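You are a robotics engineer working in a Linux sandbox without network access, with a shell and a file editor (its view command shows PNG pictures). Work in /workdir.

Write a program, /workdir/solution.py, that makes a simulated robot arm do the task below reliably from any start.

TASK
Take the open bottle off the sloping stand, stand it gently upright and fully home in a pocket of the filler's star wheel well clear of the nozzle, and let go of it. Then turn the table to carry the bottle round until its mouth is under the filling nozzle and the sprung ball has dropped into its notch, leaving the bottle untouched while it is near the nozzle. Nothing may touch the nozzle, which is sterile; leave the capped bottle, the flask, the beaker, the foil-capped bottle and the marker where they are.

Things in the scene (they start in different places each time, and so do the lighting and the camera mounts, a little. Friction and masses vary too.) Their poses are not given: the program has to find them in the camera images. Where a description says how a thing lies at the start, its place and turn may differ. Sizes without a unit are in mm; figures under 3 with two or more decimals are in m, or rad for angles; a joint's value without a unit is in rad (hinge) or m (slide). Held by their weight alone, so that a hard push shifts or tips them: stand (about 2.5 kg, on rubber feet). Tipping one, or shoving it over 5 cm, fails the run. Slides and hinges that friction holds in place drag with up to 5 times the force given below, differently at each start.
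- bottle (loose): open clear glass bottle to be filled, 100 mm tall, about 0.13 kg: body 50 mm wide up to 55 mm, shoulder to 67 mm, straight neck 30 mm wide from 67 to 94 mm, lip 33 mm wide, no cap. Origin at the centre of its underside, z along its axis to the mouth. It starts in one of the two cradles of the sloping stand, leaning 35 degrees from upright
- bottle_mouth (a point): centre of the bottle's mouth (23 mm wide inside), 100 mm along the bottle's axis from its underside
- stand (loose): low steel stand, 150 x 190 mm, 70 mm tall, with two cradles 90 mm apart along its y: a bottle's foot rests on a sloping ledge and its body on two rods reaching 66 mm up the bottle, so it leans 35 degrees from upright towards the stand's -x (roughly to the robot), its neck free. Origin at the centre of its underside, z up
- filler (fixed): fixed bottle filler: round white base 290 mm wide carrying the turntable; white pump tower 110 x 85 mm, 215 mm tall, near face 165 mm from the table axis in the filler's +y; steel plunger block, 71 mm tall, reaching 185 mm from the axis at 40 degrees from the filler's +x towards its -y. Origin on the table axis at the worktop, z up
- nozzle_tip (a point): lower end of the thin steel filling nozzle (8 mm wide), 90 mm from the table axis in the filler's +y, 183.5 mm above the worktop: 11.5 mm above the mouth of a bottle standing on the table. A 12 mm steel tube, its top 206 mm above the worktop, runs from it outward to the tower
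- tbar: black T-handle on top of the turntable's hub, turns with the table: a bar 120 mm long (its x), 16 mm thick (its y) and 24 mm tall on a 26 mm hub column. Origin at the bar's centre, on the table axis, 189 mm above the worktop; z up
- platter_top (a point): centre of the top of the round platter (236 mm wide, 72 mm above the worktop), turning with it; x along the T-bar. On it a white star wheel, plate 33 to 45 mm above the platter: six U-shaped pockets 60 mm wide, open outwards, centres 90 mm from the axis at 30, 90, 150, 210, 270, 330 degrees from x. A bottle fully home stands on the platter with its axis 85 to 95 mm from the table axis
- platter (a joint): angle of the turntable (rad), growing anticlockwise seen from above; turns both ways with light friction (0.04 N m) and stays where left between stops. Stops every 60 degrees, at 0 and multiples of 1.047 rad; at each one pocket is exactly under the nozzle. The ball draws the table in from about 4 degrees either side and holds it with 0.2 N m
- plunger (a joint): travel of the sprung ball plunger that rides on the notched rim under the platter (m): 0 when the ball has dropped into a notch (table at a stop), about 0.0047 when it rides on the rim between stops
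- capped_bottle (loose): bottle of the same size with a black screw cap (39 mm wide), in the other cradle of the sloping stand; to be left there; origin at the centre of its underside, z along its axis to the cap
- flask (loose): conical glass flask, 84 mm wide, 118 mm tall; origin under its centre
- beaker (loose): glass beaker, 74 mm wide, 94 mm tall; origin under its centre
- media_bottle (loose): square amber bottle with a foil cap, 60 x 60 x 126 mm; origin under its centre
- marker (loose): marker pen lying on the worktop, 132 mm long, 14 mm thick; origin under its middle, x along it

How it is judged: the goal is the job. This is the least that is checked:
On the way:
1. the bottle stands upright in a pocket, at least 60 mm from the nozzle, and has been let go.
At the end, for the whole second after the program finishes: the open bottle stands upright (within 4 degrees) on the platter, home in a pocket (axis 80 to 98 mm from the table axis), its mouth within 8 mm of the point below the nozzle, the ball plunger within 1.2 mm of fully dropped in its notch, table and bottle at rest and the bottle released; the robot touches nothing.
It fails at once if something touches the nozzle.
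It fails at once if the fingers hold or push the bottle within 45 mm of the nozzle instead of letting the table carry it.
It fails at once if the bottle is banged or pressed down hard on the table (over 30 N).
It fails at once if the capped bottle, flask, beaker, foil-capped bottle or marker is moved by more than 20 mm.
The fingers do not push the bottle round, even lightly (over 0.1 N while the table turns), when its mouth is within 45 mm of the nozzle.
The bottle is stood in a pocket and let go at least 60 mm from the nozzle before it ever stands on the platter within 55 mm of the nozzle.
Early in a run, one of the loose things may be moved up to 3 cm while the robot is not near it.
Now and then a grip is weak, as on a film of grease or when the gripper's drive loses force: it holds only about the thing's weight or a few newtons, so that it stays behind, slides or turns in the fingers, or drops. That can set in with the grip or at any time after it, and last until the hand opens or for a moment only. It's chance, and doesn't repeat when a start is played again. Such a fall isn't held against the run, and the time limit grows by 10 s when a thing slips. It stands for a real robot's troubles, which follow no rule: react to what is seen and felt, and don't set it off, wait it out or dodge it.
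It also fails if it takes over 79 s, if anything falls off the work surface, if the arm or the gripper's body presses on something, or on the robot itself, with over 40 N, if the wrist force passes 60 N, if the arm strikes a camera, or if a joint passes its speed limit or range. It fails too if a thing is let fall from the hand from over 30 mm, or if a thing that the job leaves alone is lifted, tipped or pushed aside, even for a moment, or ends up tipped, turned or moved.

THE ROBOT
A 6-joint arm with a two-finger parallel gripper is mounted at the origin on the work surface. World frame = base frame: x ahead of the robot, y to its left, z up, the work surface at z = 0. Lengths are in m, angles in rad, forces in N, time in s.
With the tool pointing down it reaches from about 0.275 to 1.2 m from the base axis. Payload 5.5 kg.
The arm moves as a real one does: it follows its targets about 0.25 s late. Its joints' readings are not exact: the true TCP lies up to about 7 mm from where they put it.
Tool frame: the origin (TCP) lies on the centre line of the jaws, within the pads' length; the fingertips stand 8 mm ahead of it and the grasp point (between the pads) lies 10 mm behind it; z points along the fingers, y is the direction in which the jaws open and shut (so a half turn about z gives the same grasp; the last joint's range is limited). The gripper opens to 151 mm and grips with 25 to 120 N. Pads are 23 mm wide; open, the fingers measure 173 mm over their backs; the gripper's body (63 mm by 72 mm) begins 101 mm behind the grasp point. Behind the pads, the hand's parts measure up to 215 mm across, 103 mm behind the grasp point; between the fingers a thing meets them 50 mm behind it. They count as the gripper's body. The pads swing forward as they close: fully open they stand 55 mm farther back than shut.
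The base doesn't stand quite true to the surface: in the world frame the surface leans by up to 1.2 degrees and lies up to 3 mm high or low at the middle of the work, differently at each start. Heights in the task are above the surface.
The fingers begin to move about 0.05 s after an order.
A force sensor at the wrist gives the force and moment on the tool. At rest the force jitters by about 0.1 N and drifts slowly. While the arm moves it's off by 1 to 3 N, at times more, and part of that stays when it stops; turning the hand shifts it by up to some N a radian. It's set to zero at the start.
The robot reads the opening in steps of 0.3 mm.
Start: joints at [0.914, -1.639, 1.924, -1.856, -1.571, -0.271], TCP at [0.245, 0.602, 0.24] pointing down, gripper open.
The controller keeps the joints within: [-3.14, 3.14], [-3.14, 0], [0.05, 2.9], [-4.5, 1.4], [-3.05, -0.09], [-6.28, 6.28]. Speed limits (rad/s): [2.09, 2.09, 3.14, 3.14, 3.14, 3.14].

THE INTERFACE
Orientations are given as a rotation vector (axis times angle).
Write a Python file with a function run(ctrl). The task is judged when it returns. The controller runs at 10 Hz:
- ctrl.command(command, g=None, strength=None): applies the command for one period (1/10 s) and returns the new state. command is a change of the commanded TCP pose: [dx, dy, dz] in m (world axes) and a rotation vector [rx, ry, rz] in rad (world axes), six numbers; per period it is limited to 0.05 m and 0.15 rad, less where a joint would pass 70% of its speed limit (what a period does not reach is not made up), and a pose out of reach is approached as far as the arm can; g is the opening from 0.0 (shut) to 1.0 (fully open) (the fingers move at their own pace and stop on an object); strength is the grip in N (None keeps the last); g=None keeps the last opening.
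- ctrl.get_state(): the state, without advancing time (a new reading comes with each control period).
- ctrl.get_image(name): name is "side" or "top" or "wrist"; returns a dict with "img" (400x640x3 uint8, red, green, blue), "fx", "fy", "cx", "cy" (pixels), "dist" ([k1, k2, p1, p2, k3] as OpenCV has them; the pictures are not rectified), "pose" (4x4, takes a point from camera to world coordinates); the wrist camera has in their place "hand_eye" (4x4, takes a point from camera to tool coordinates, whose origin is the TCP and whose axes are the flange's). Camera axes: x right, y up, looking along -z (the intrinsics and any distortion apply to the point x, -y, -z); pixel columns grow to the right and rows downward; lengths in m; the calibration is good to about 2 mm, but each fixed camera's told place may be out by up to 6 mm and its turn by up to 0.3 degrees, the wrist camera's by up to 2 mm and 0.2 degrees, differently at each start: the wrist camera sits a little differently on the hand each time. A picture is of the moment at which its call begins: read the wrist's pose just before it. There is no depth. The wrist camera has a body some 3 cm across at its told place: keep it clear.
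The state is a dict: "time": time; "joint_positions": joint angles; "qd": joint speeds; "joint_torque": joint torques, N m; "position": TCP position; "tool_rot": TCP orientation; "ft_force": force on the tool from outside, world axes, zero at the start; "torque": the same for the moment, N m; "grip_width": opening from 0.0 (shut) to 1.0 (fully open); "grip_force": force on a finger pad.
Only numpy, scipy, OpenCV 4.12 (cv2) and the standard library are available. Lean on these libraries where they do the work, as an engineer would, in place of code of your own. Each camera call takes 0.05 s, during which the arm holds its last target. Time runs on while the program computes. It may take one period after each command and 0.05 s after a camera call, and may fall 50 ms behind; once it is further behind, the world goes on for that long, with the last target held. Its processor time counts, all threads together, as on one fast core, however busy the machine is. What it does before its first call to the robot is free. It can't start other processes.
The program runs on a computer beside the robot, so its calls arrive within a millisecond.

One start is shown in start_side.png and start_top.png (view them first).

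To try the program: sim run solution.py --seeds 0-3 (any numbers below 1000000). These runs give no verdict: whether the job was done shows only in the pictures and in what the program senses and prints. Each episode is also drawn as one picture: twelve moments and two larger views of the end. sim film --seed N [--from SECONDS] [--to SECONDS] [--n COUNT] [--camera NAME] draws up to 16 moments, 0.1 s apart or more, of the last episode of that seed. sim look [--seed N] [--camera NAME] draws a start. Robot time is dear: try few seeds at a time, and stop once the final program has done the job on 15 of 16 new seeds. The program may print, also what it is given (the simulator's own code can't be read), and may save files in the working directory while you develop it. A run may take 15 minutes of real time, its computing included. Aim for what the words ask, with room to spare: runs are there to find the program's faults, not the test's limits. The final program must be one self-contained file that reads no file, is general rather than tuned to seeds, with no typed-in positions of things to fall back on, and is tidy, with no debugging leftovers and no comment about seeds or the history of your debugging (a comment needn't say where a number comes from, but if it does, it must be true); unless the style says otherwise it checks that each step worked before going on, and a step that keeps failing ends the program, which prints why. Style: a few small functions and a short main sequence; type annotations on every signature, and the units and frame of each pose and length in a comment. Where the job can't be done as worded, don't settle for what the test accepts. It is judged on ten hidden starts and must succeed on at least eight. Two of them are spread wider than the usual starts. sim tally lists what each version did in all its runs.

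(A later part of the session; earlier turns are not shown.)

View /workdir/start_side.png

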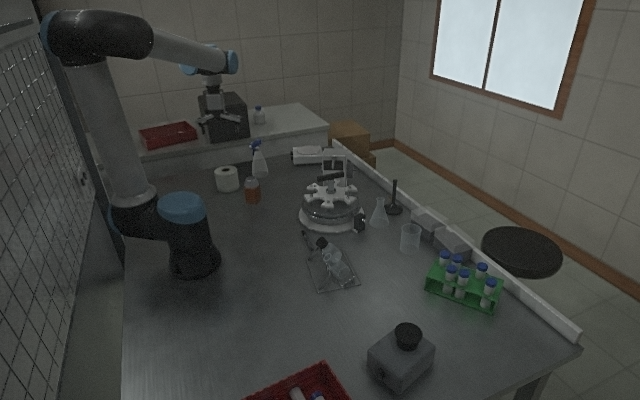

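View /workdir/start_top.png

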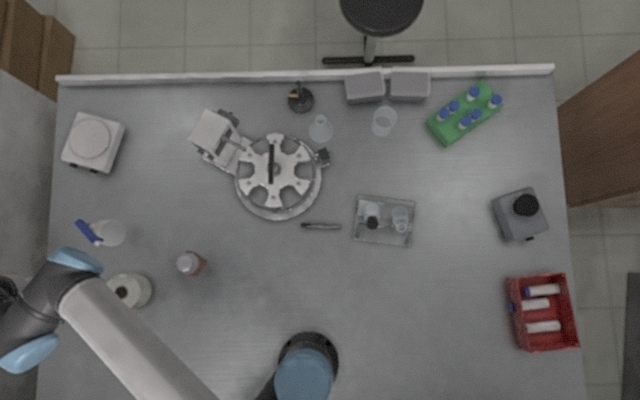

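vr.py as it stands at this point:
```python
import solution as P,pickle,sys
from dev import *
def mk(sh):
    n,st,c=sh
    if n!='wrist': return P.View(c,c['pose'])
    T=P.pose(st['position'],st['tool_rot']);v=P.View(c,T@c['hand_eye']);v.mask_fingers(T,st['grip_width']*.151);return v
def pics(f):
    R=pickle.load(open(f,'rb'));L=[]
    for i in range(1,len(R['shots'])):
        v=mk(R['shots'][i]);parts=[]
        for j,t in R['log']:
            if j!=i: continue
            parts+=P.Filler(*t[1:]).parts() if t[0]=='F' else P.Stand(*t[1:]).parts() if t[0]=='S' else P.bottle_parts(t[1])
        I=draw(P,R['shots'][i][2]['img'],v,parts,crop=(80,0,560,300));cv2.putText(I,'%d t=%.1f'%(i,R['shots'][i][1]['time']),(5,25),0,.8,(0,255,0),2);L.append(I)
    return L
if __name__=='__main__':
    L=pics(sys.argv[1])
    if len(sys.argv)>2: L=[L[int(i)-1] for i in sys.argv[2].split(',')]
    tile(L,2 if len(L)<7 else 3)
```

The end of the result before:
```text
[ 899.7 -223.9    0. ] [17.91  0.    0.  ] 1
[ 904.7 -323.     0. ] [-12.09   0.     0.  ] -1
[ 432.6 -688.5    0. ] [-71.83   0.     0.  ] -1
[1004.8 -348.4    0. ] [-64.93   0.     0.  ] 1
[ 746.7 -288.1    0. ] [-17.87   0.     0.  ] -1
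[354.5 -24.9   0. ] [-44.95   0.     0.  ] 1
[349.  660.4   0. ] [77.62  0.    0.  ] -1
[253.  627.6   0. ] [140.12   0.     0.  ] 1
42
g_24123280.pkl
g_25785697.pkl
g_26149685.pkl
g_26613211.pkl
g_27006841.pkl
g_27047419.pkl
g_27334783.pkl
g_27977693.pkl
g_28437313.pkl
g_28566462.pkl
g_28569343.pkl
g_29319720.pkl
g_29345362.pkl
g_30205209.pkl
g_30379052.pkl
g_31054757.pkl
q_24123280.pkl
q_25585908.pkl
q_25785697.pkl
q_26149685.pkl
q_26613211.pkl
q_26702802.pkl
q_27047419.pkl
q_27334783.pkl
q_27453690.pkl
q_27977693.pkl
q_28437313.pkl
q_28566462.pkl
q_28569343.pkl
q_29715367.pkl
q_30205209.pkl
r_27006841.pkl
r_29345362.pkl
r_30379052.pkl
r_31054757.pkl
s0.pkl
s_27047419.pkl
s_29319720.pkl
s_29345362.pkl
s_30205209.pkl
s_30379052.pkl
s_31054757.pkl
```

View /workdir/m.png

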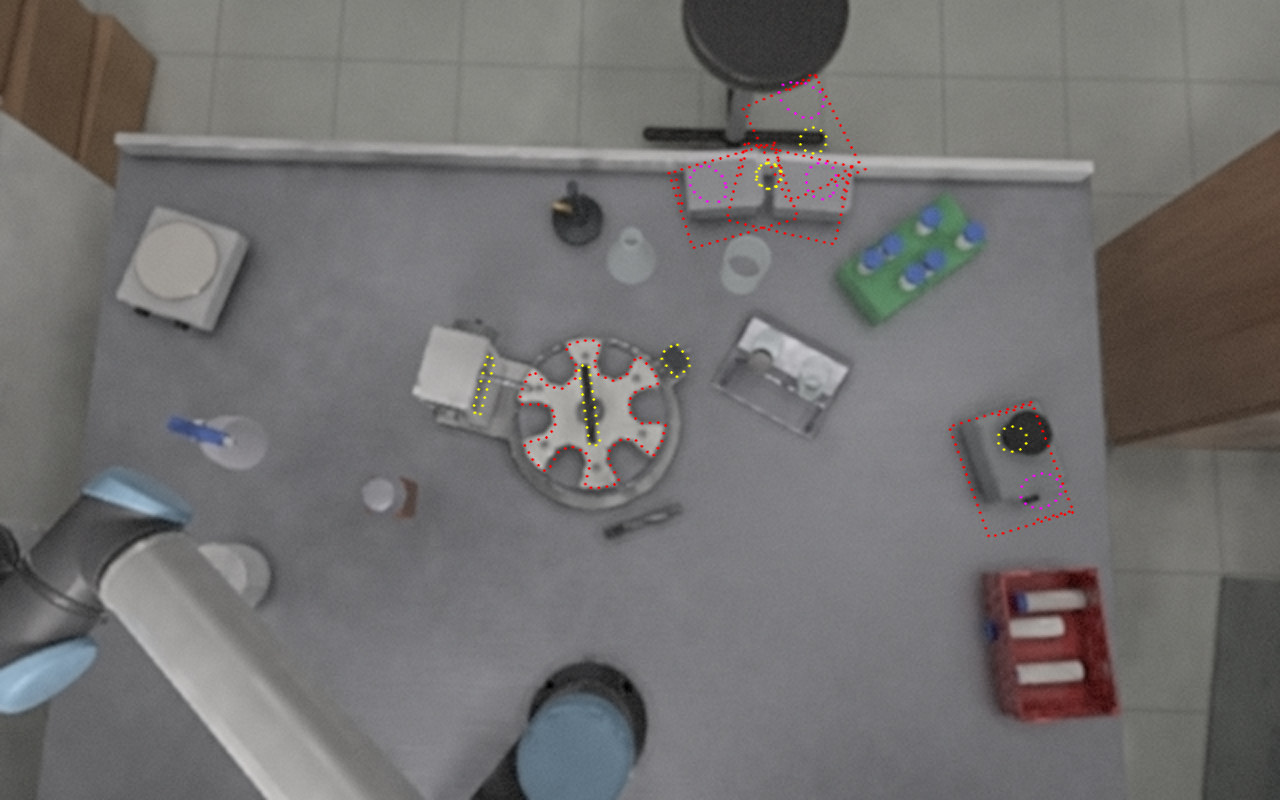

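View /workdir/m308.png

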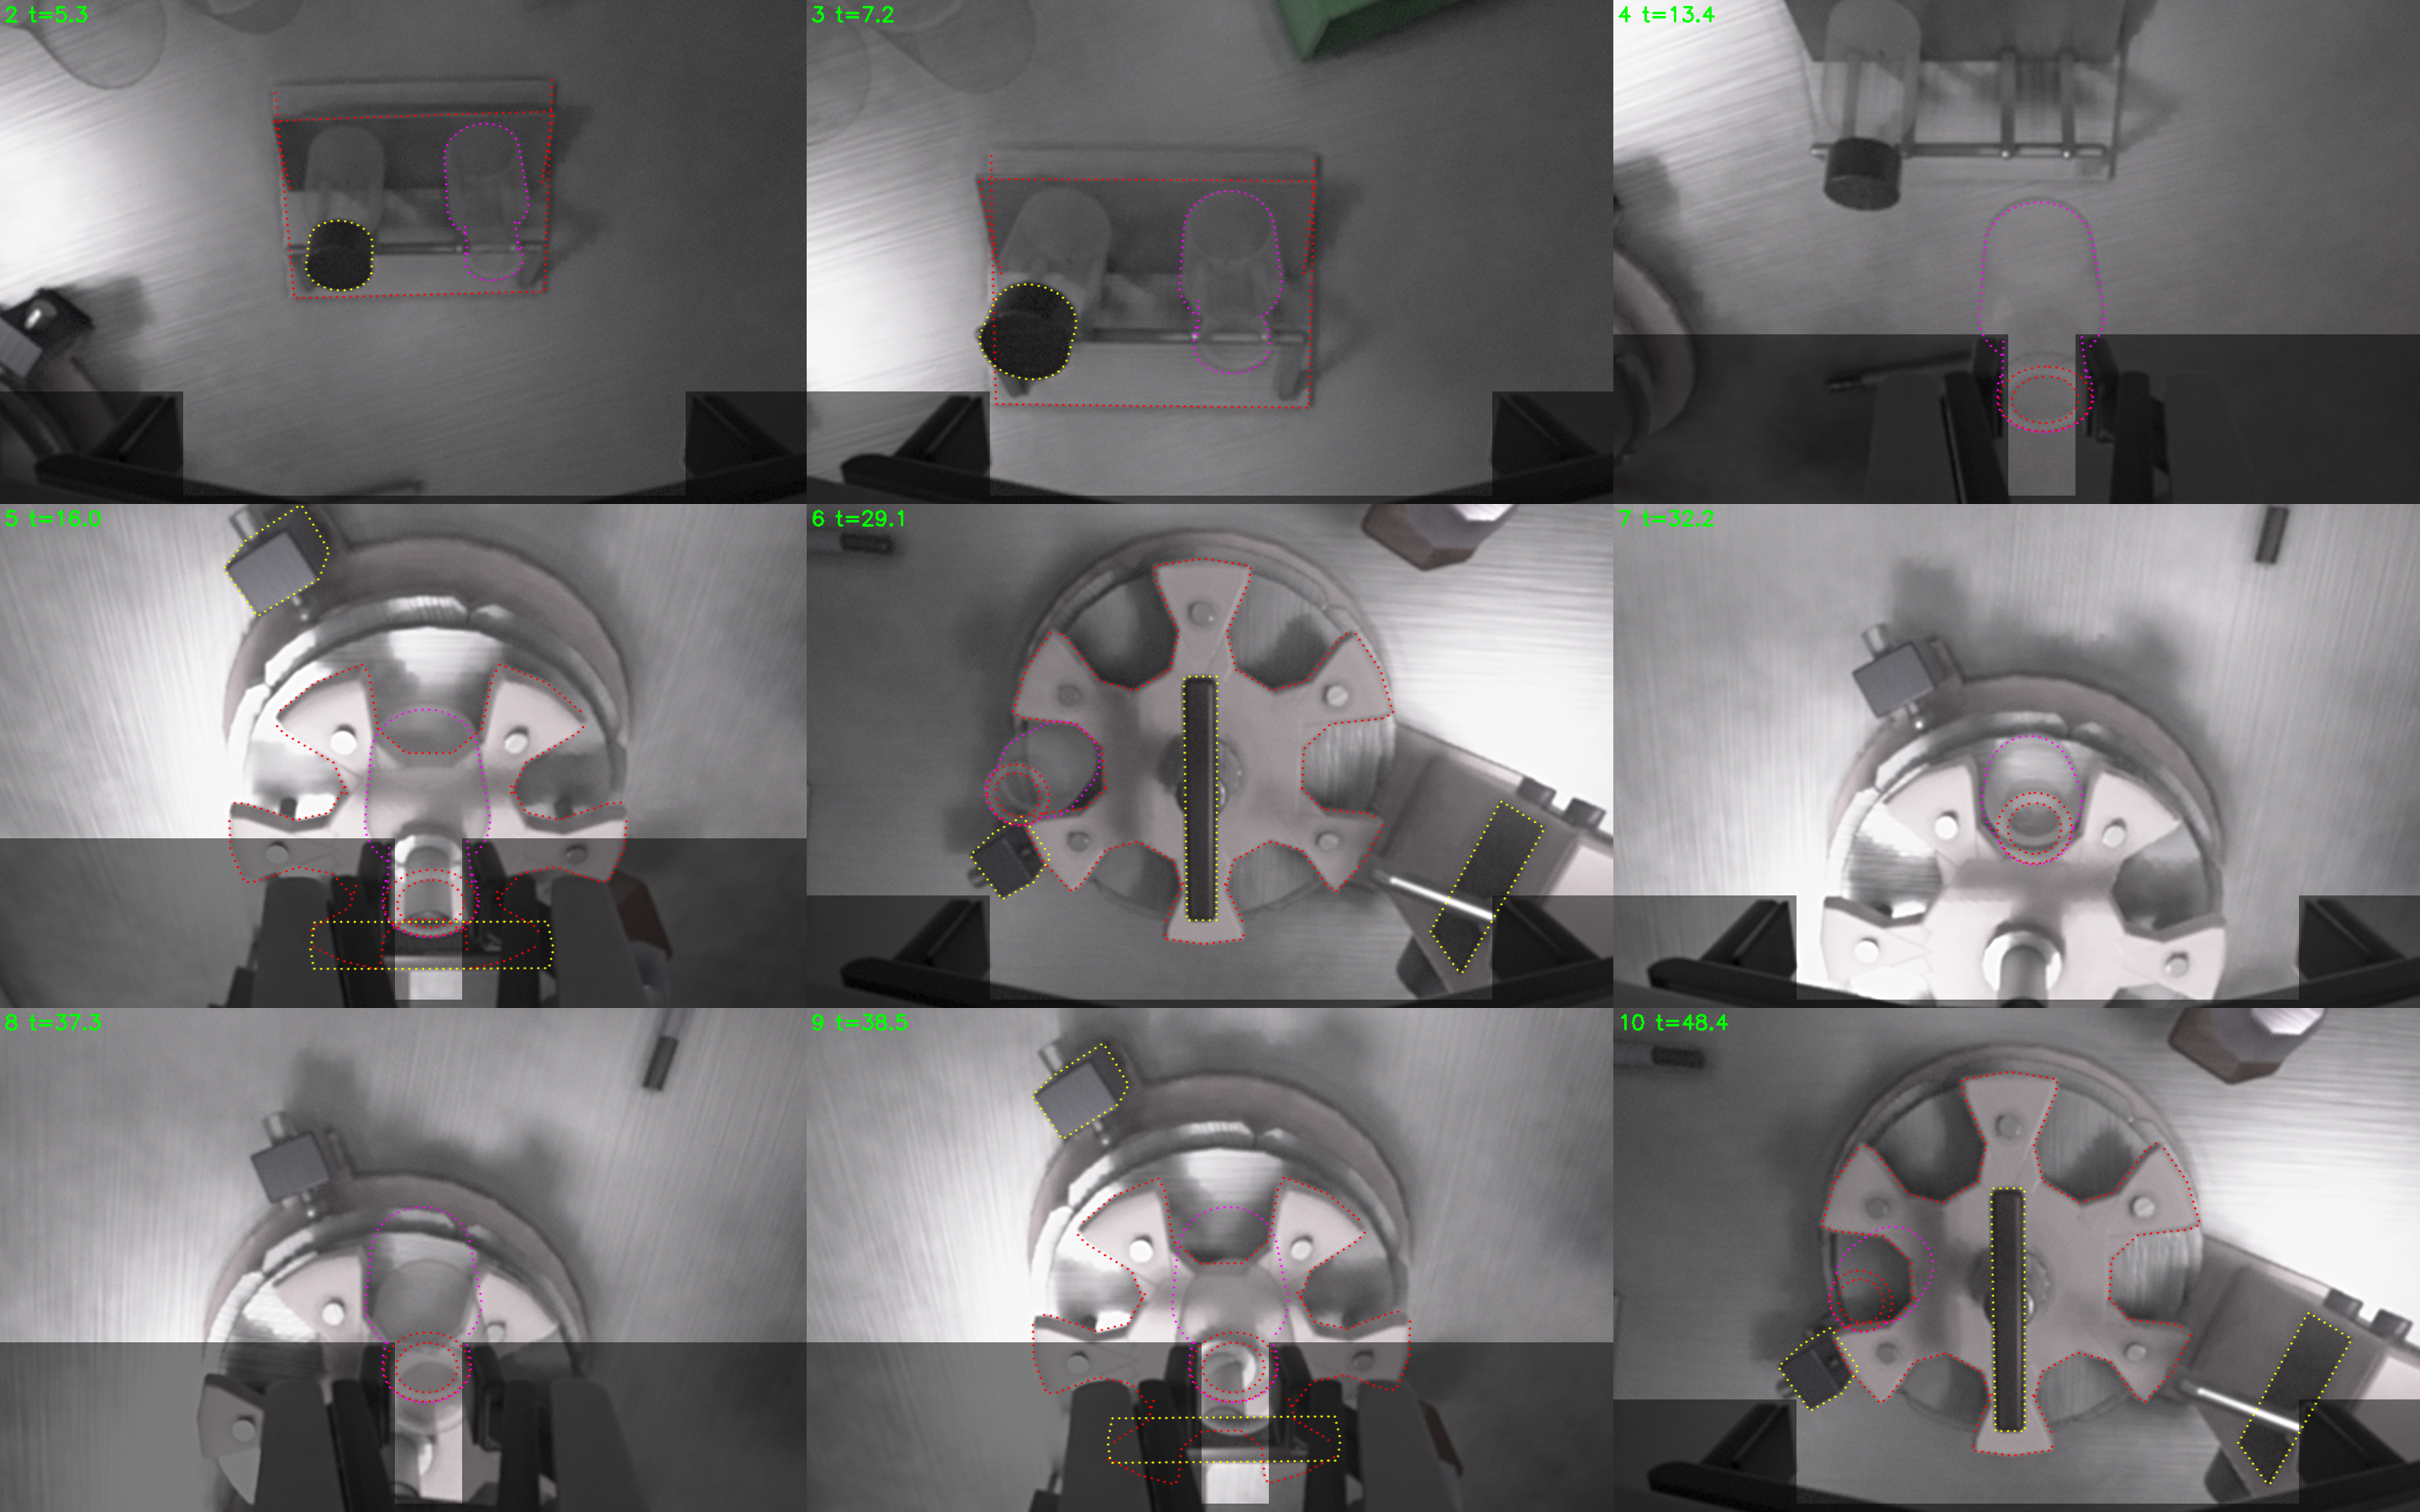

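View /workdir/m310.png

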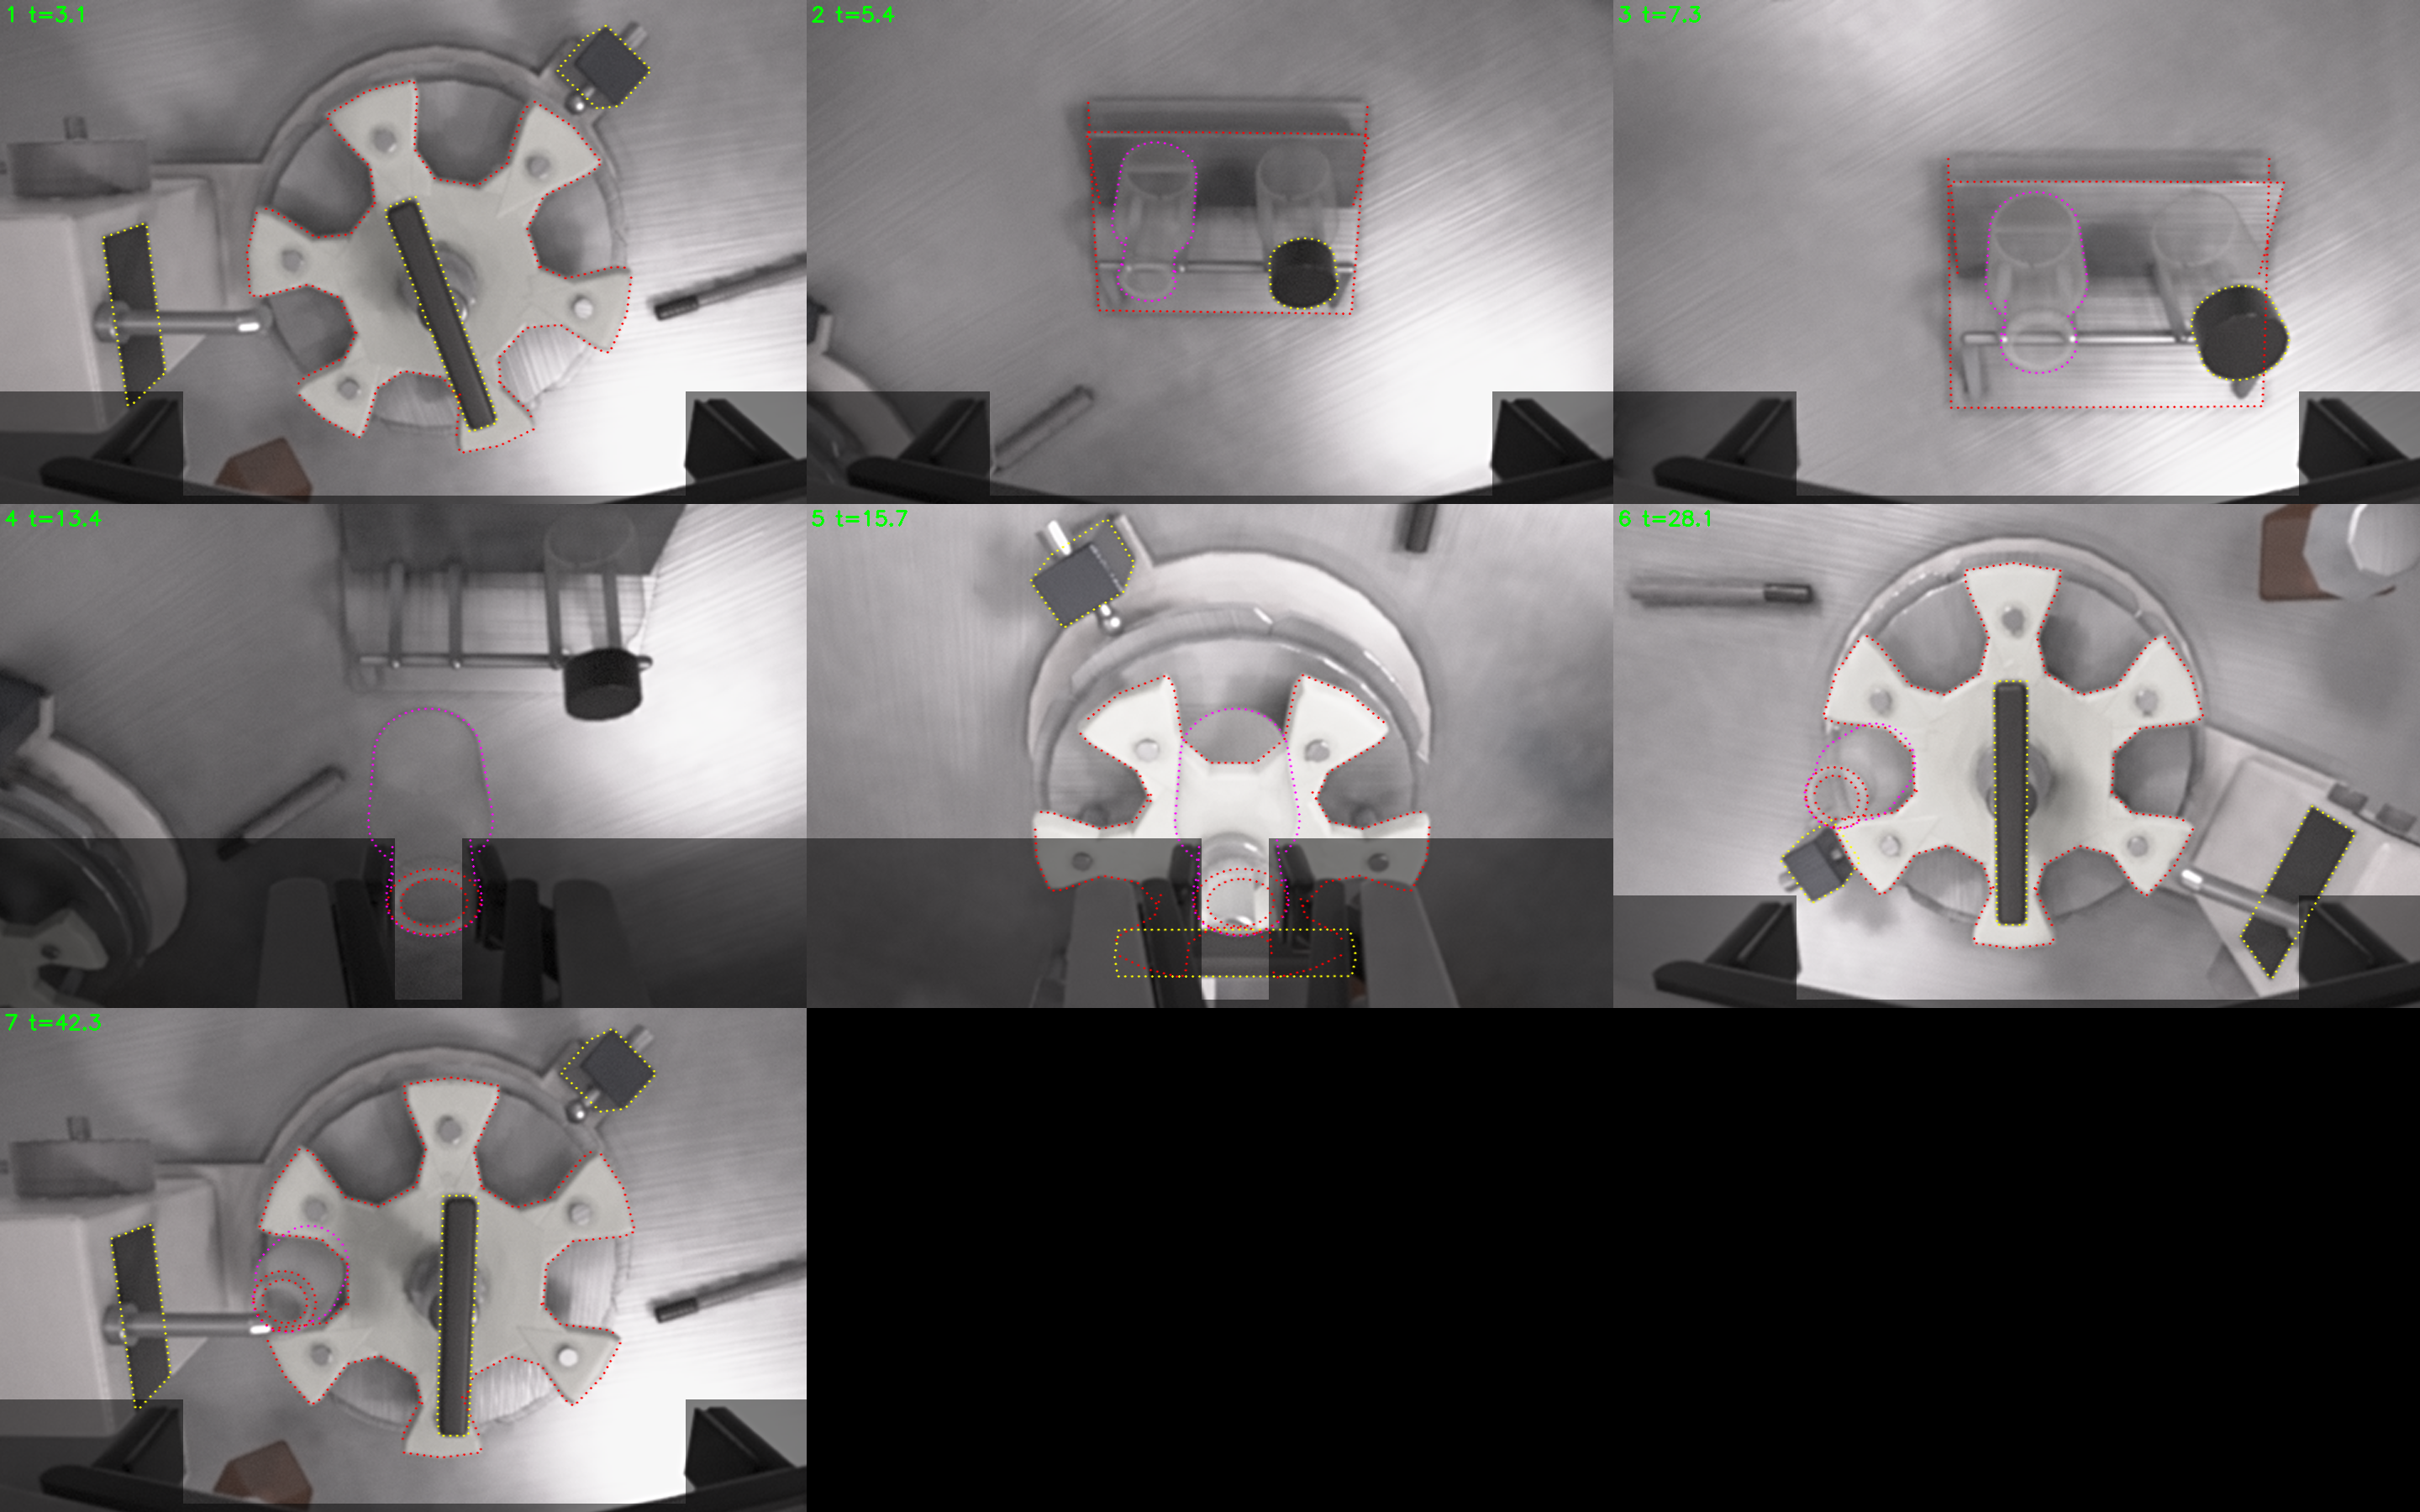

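```bash
cd /workdir; cat grab.py; cat coarse.py | head -60; cat > gl.py <<'E'
import pickle,glob,cv2,numpy as np,solution as P
from vr import mk
np.set_printoptions(suppress=True,linewidth=200,precision=2)
def pairs(v,T,img,d=2.5):
    s=P.edge_samples(v,P.BOTTLE,T);st,px,n=P.edge_strength(v,'glass',P.apply(T,s),1)
    ok=np.abs(st).sum(1)>0
    I=cv2.GaussianBlur(img.astype(np.float32),(0,0),.8)
    g=lambda p:cv2.remap(I,p[None].astype(np.float32),None,cv2.INTER_LINEAR)[0]
    return g(px-d*n)[ok],g(px+d*n)[ok]
if __name__=='__main__':
  for f in sorted(glob.glob('d/q_*.pkl')):
    R=pickle.load(open(f,'rb'));print(f)
    for j,t in R['log'][:9]:
        if t[0]=='F':continue
        v=mk(R['shots'][j]);T=P.Stand(*t[1:]).cradle(t[2]) if t[0]=='S' else t[1]
        i,o=pairs(v,T,R['shots'][j][2]['img'])
        if len(i)<10: continue
        ch=lambda x:(x+5)/(x.mean(1,keepdims=True)+5)
        d=(i-o).mean(1)/(o.mean(1)+10)
        print('  ',j,t[0],'step',np.median(ch(i)-ch(o),0)*100,'in',v.colour_in(T)*100,'bright q',np.percentile(d,[10,50,90])*100,'out',np.median(o).round())
E
python3 gl.py
```

```text
import pickle, numpy as np, time, os
def run(ctrl):
    out={n:ctrl.get_image(n) for n in ['side','top']}
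    f='d/g_%d.pkl'%int(out['top']['pose'][0,3]*1e8)
    print(f)
    pickle.dump(out,open(f,'wb'))
import numpy as np, cv2
from lib import *
def star_outline():
    half=np.array([[.061,.013],[.0775,.0285],[.104,.0315],[.1125,.0355],[.118*np.cos(np.pi/6),.059]])
    one=np.vstack([half[3::-1]*[1,-1],half])@[1,1j]
    z=np.concatenate([one*np.exp(1j*(np.pi/6+k*np.pi/3)) for k in range(6)])
    return np.c_[z.real,z.imag]
def plan(c,z,res):
    X,Y=np.meshgrid(np.arange(.2,1.0,res),np.arange(-.7,.7,res),indexing='xy')
    P=np.stack([X,Y,np.full_like(X,z)],-1)
    uv=project(c,P).astype(np.float32)
    g=np.log(c['img'].astype(np.float32).mean(2)+10)
    return cv2.remap(g,uv[...,0],uv[...,1],cv2.INTER_LINEAR,borderMode=cv2.BORDER_REPLICATE),P
def samp(c,P):
    g=np.log(c['img'].astype(np.float32).mean(2)+10)
    uv=project(c,P).astype(np.float32)
    return cv2.remap(g,uv[...,0],uv[...,1],cv2.INTER_LINEAR,borderMode=cv2.BORDER_REPLICATE)
def filler(c):
    res=.004
    I,P=plan(c,.117,res); I=I-cv2.GaussianBlur(I,(0,0),4); I=np.tanh(I/.1)
    best=(-9,)
    for a in np.radians(np.arange(0,60,4)):
        T=np.zeros((61,61),np.float32)
        o=star_outline()@np.array([[np.cos(a),np.sin(a)],[-np.sin(a),np.cos(a)]])
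        cv2.fillPoly(T,[np.round((o/res+30)*16).astype(np.int32)],1,shift=4)
        T-=cv2.GaussianBlur(T,(0,0),4)
        s=cv2.matchTemplate(I,T,cv2.TM_CCOEFF_NORMED); _,m,_,(u,v)=cv2.minMaxLoc(s)
        if m>best[0]: best=(m,P[v+30,u+30],a)
    m,p,a=best
    A=a+np.arange(3)*np.pi/3-np.pi/2-np.pi/6; r=np.linspace(-.055,.055,23)
    Q=np.stack([p[0]+np.outer(np.cos(A),r),p[1]+np.outer(np.sin(A),r),np.full((3,23),.195)],-1)
    bar=A[np.argmin(samp(c,Q).mean(1))]
    # tower
    A=np.radians(np.arange(-180,180,2))
    def S(pts):
        z=(pts[:,0]+1j*pts[:,1])[None]*np.exp(1j*A)[:,None]
        return samp(c,np.stack([p[0]+z.real,p[1]+z.imag,np.broadcast_to(pts[:,2],z.shape)],-1))
    t=np.linspace(0,1,12)
    sc=0
    for sx in(-1,1):
        sc=sc+np.tanh(np.abs(S(np.c_[sx*.049+0*t,.17+.075*t,.215+0*t])-S(np.c_[sx*.061+0*t,.17+.075*t,.215+0*t]))/.15).mean(1)
    for y,d in ((.165,1),(.25,-1)):
        sc=sc+np.tanh(np.abs(S(np.c_[.1*t-.05,y+d*.006+0*t,.215+0*t])-S(np.c_[.1*t-.05,y-d*.006+0*t,.215+0*t]))/.15).mean(1)
    i=np.argmax(sc); far=np.abs((A-A[i]+np.pi)%(2*np.pi)-np.pi)>.2
    return m,p,bar,A[i],sc[i],sc[far].max()
def caps(c,p):
    res=.003
    I,P=plan(c,.1,res)
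    inner=cv2.dilate(cv2.GaussianBlur(I,(0,0),.8),cv2.getStructuringElement(cv2.MORPH_ELLIPSE,(9,9)))
    B=cv2.GaussianBlur(I,(0,0),1)
    ring=np.sort([np.roll(B,(round(9*np.sin(a)),round(9*np.cos(a))),(0,1)) for a in np.arange(16)*np.pi/8],0)[1]
    s=ring-inner
    s[np.linalg.norm(P[...,:2]-p[:2],axis=-1)<.2]=0
    out=[]
    for k in range(3):
        _,m,_,(u,v)=cv2.minMaxLoc(s); out.append((m,P[v,u])); cv2.circle(s,(u,v),15,0,-1)
    return out
if __name__=='__main__':
    import re,time
    np.set_printoptions(precision=3,suppress=True)
d/q_24123280.pkl
   2 S step [-1.57  1.01  0.5 ] in [-2.63  1.75  0.9 ] bright q [-4.62  9.42 34.68] out 125.0
   3 S step [-1.57  0.96  0.53] in [-2.67  1.82  0.87] bright q [-4.27 10.   30.48] out 99.0
   4 B step [-1.45  0.89  0.53] in [-1.95  1.42  0.55] bright q [-2.04  2.3  17.01] out 157.0
   5 B step [-1.41  1.01  0.44] in [-0.08  0.14 -0.  ] bright q [-26.25 -15.27 114.46] out 139.0
   6 B step [-1.54  1.03  0.48] in [-2.21  1.5   0.73] bright q [-35.76  -1.16  31.65] out 124.0
d/q_25585908.pkl
   2 S step [ 0.07 -0.04 -0.06] in [ 0.07 -0.12  0.1 ] bright q [-1.11 12.02 26.26] out 64.0
   3 S step [ 0.09 -0.01 -0.09] in [ 0.18 -0.23  0.06] bright q [-4.23 10.42 25.4 ] out 76.0
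   4 B step [ 0.    0.03 -0.01] in [ 0.14 -0.09  0.01] bright q [-4.38  2.22 14.67] out 118.0
   5 B step [-0.23  0.04  0.12] in [ 1.72 -0.69 -0.93] bright q [-23.52  -4.56 110.36] out 143.0
   6 B step [-0.69  0.25  0.37] in [ 0.08 -0.06  0.08] bright q [-28.12  14.31  52.55] out 81.0
   7 B step [-0.82  0.29  0.34] in [ 0.22 -0.12 -0.07] bright q [-9.78 10.71 49.99] out 128.0
d/q_25785697.pkl
   2 S step [-1.12  0.16  0.96] in [-2.61  0.52  2.06] bright q [-0.25  8.8  24.79] out 85.0
   3 S step [-1.25  0.18  1.11] in [-2.27  0.48  1.68] bright q [-4.98  4.05 20.88] out 82.0
   4 B step [-1.4  0.2  1.2] in [-1.34  0.29  1.05] bright q [-7.41 -2.59 10.4 ] out 129.0
   5 B step [-1.33  0.2   1.13] in [ 0.   -0.16  0.27] bright q [-21.2  -13.14  92.23] out 195.0
   7 B step [-1.21  0.31  0.95] in [-1.17  0.2   0.99] bright q [-23.55 -10.07  -0.37] out 151.0
d/q_26149685.pkl
   2 S step [-1.13  0.95  0.21] in [-2.15  1.52  0.66] bright q [-4.33 11.63 27.32] out 79.0
   3 S step [-1.19  1.02  0.23] in [-2.04  1.42  0.58] bright q [-2.18 12.37 26.56] out 81.0
   4 B step [-1.15  0.91  0.26] in [-1.2   0.85  0.34] bright q [-10.    -0.86  12.73] out 124.0
   5 B step [-1.14  0.84  0.3 ] in [-0.69  0.97 -0.28] bright q [-23.03  -3.19 143.71] out 140.0
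   6 B step [-1.67  1.2   0.41] in [-2.22  1.53  0.67] bright q [-26.21   8.93  69.18] out 79.0
d/q_26613211.pkl
   2 S step [-2.31  2.14  0.29] in [-3.39  2.64  0.69] bright q [ 0.25 17.37 36.43] out 79.0
   3 S step [-2.32  2.14  0.26] in [-3.03  2.45  0.54] bright q [-3.12 13.57 37.79] out 77.0
   4 B step [-2.24  2.04  0.27] in [-3.12  2.5   0.62] bright q [-5.15 15.84 35.81] out 78.0
   4 B step [-8.88  5.01  3.46] in [ 2.09  0.   -3.93] bright q [-3.26  7.56 45.39] out 49.0
   4 B step [-0.21  0.18  0.1 ] in [ 2.22 -1.8  -0.62] bright q [-10.33  -0.69   5.26] out 76.0
   4 B step [-0.    0.18 -0.02] in [ 2.65 -1.04 -1.6 ] bright q [-3.01  0.5   8.28] out 74.0
   4 B step [-0.    0.08  0.01] in [ 0.91 -0.42 -0.5 ] bright q [-1.55  0.95  4.24] out 82.0
   5 B step [-2.26  2.08  0.22] in [-3.02  2.35  0.55] bright q [-1.8  18.01 38.74] out 77.0
d/q_26702802.pkl
   2 S step [-0.64  0.66  0.05] in [-1.65  1.12  0.42] bright q [-12.67   6.03  23.56] out 98.0
   2 S step [-0.64  0.66  0.05] in [-1.65  1.12  0.42] bright q [-12.67   6.03  23.56] out 98.0
   3 S step [-0.53  0.38  0.1 ] in [-1.6   1.19  0.26] bright q [-8.06  1.42 23.75] out 106.0
   4 B step [-0.61  0.65 -0.  ] in [-1.59  1.17  0.41] bright q [-8.52  3.76 26.73] out 102.0
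   4 B step [-0.5   0.43  0.06] in [-1.61  1.19  0.4 ] bright q [-7.3   1.57 23.29] out 101.0
   4 B step [-0.67  0.28  0.23] in [-1.15  0.87  0.27] bright q [-18.56  -5.97   8.33] out 112.0
   5 B step [-0.67  0.75  0.05] in [-1.59  1.25  0.29] bright q [-7.31  2.91 24.95] out 104.0
   6 B step [-0.76  0.58  0.17] in [-0.94  0.76  0.17] bright q [-10.54  -4.9   17.71] out 107.0
d/q_27047419.pkl
   2 S step [-0.47  0.53 -0.02] in [-1.09  0.77  0.32] bright q [-8.44 -2.05 17.38] out 120.0
   3 S step [-0.5   0.52 -0.04] in [-1.03  0.72  0.31] bright q [-16.06  -3.29  12.27] out 145.0
   4 B step [-0.24  0.19  0.12] in [-0.36  0.26  0.13] bright q [-23.45 -13.95   6.9 ] out 191.0
   5 B step [-0.97  0.25  0.38] in [-0.15  1.52 -1.43] bright q [-16.51  -8.25 105.54] out 185.0
   6 B step [-0.84  0.41  0.61] in [-0.94  0.77  0.15] bright q [-25.31  -1.6   13.98] out 150.0
d/q_27334783.pkl
   2 S step [-0.15  1.71 -1.37] in [-0.35  1.77 -1.43] bright q [-5.45 19.01 38.33] out 82.0
   3 S step [-0.26  1.74 -1.38] in [-0.31  1.8  -1.45] bright q [-0.1  16.47 40.79] out 65.0
   4 B step [-0.13  0.96 -0.87] in [-0.12  0.94 -0.8 ] bright q [-10.58   0.91  29.92] out 115.0
   5 B step [-0.12  0.21 -0.08] in [ 0.12  2.14 -2.24] bright q [-29.51  -8.99 128.78] out 102.0
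   6 B step [-0.21  1.11 -0.36] in [-0.35  1.65 -1.29] bright q [-33.91  10.59  45.69] out 114.0
d/q_27453690.pkl
d/q_27977693.pkl
   2 S step [-0.16  0.65 -0.46] in [-0.82  0.93 -0.21] bright q [-17.58  -1.29  14.87] out 93.0
   3 S step [-0.16  0.82 -0.66] in [-0.81  1.07 -0.25] bright q [-8.72 -0.25 19.49] out 101.0
   4 B step [-0.29  0.67 -0.38] in [-0.39  0.71 -0.34] bright q [-15.71  -5.21  16.79] out 101.0
   5 B step [-0.25  0.53 -0.28] in [-0.45  0.72 -0.26] bright q [-11.63  -2.9    2.81] out 140.0
   5 B step [-0.06  0.    0.04] in [-0.62  0.48  0.22] bright q [-10.71  -2.2   21.73] out 126.0
   6 B step [-0.19  0.3  -0.12] in [-0.3   0.27  0.02] bright q [-13.42  -7.69   5.84] out 151.0
d/q_28437313.pkl
   2 S step [-1.18  0.71  0.44] in [-2.29  1.02  1.19] bright q [-2.41  6.8  28.27] out 132.0
   3 S step [-1.06  0.69  0.38] in [-2.25  1.09  1.18] bright q [-5.34  9.45 19.6 ] out 122.0
   4 B step [-1.22  0.6   0.61] in [-1.95  1.07  0.93] bright q [-3.21  4.1  16.88] out 163.0
   5 B step [-1.23  0.03  0.74] in [-0.17  1.39 -1.3 ] bright q [-20.94 -14.26  74.38] out 188.0
   6 B step [-0.94  0.24  0.56] in [-0.82  0.13  0.7 ] bright q [-22.5  -11.27   0.49] out 151.0
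   7 B step [-1.46  0.61  0.91] in [-1.64  0.79  0.74] bright q [-22.34  -2.21  16.7 ] out 146.0
d/q_28566462.pkl
   2 S step [-2.4   1.77  0.65] in [-3.16  1.78  1.4 ] bright q [-20.81   0.13  19.52] out 139.0
   3 S step [-2.67  2.1   0.64] in [-3.11  1.9   1.24] bright q [-16.56  10.72  27.87] out 135.0
   4 B step [-1.62  1.03  0.58] in [-1.47  0.84  0.64] bright q [-18.53  -7.69  10.49] out 179.0
   5 B step [-2.92  1.33  1.53] in [-2.71  2.68  0.01] bright q [ -0.74  17.51 157.07] out 137.0
   6 B step [-3.02  1.44  1.46] in [-3.87  2.36  1.43] bright q [-17.61   5.1   45.59] out 137.0
d/q_28569343.pkl
   2 S step [-0.42  1.07 -0.66] in [-1.08  1.07 -0.01] bright q [-1.83  8.11 30.39] out 84.0
   3 S step [-0.43  1.17 -0.73] in [-1.09  1.13 -0.1 ] bright q [-1.03  9.13 27.94] out 117.0
   4 B step [ 0.06 -0.03  0.  ] in [ 0.01 -0.    0.01] bright q [-4.47 -0.74  1.35] out 102.0
   5 B step [-0.44  0.63 -0.15] in [-0.6   0.65 -0.02] bright q [-16.58   3.13  12.39] out 151.0
   6 B step [-0.55  0.93 -0.36] in [-0.93  1.16 -0.21] bright q [ 4.65 12.96 20.96] out 151.0
   7 B step [-0.85  1.21 -0.41] in [-0.81  0.65  0.12] bright q [16.19 25.83 65.95] out 142.0
   8 B step [-0.73  0.51  0.21] in [-2.02  0.26  1.83] bright q [-12.86  15.95  60.31] out 152.0
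d/q_29715367.pkl
   2 S step [ 0.23  0.28 -0.51] in [ 0.06  0.23 -0.29] bright q [ 0.84 10.58 43.15] out 101.0
   3 S step [ 0.17  0.29 -0.5 ] in [-0.01  0.26 -0.25] bright q [-5.99  8.61 41.84] out 130.0
   4 B step [ 0.12  0.18 -0.3 ] in [ 0.06  0.11 -0.17] bright q [-17.16  -0.98  43.19] out 114.0
   5 B step [-0.02  0.07  0.01] in [-0.21  1.28 -1.03] bright q [-10.09  20.72 104.49] out 139.0
   6 B step [ 0.11 -0.15  0.09] in [ 0.07  0.23 -0.3 ] bright q [-30.15   0.49  19.9 ] out 179.0
d/q_30205209.pkl
   2 S step [-1.45  1.8  -0.17] in [-2.81  2.38  0.43] bright q [-4.87  7.22 26.83] out 142.0
   3 S step [-1.6   1.84 -0.22] in [-2.35  2.09  0.28] bright q [-6.34  8.79 33.29] out 157.0
   4 B step [-0.9   0.87  0.07] in [-0.76  1.97 -1.09] bright q [-9.02  0.44 21.78] out 197.0
   5 B step [-2.13  1.85  0.33] in [-1.2   3.08 -1.92] bright q [-12.7   19.01 119.68] out 134.0
   6 B step [-2.14  1.07  1.13] in [-2.56  2.34  0.18] bright q [-21.76   7.53  66.49] out 161.0
```

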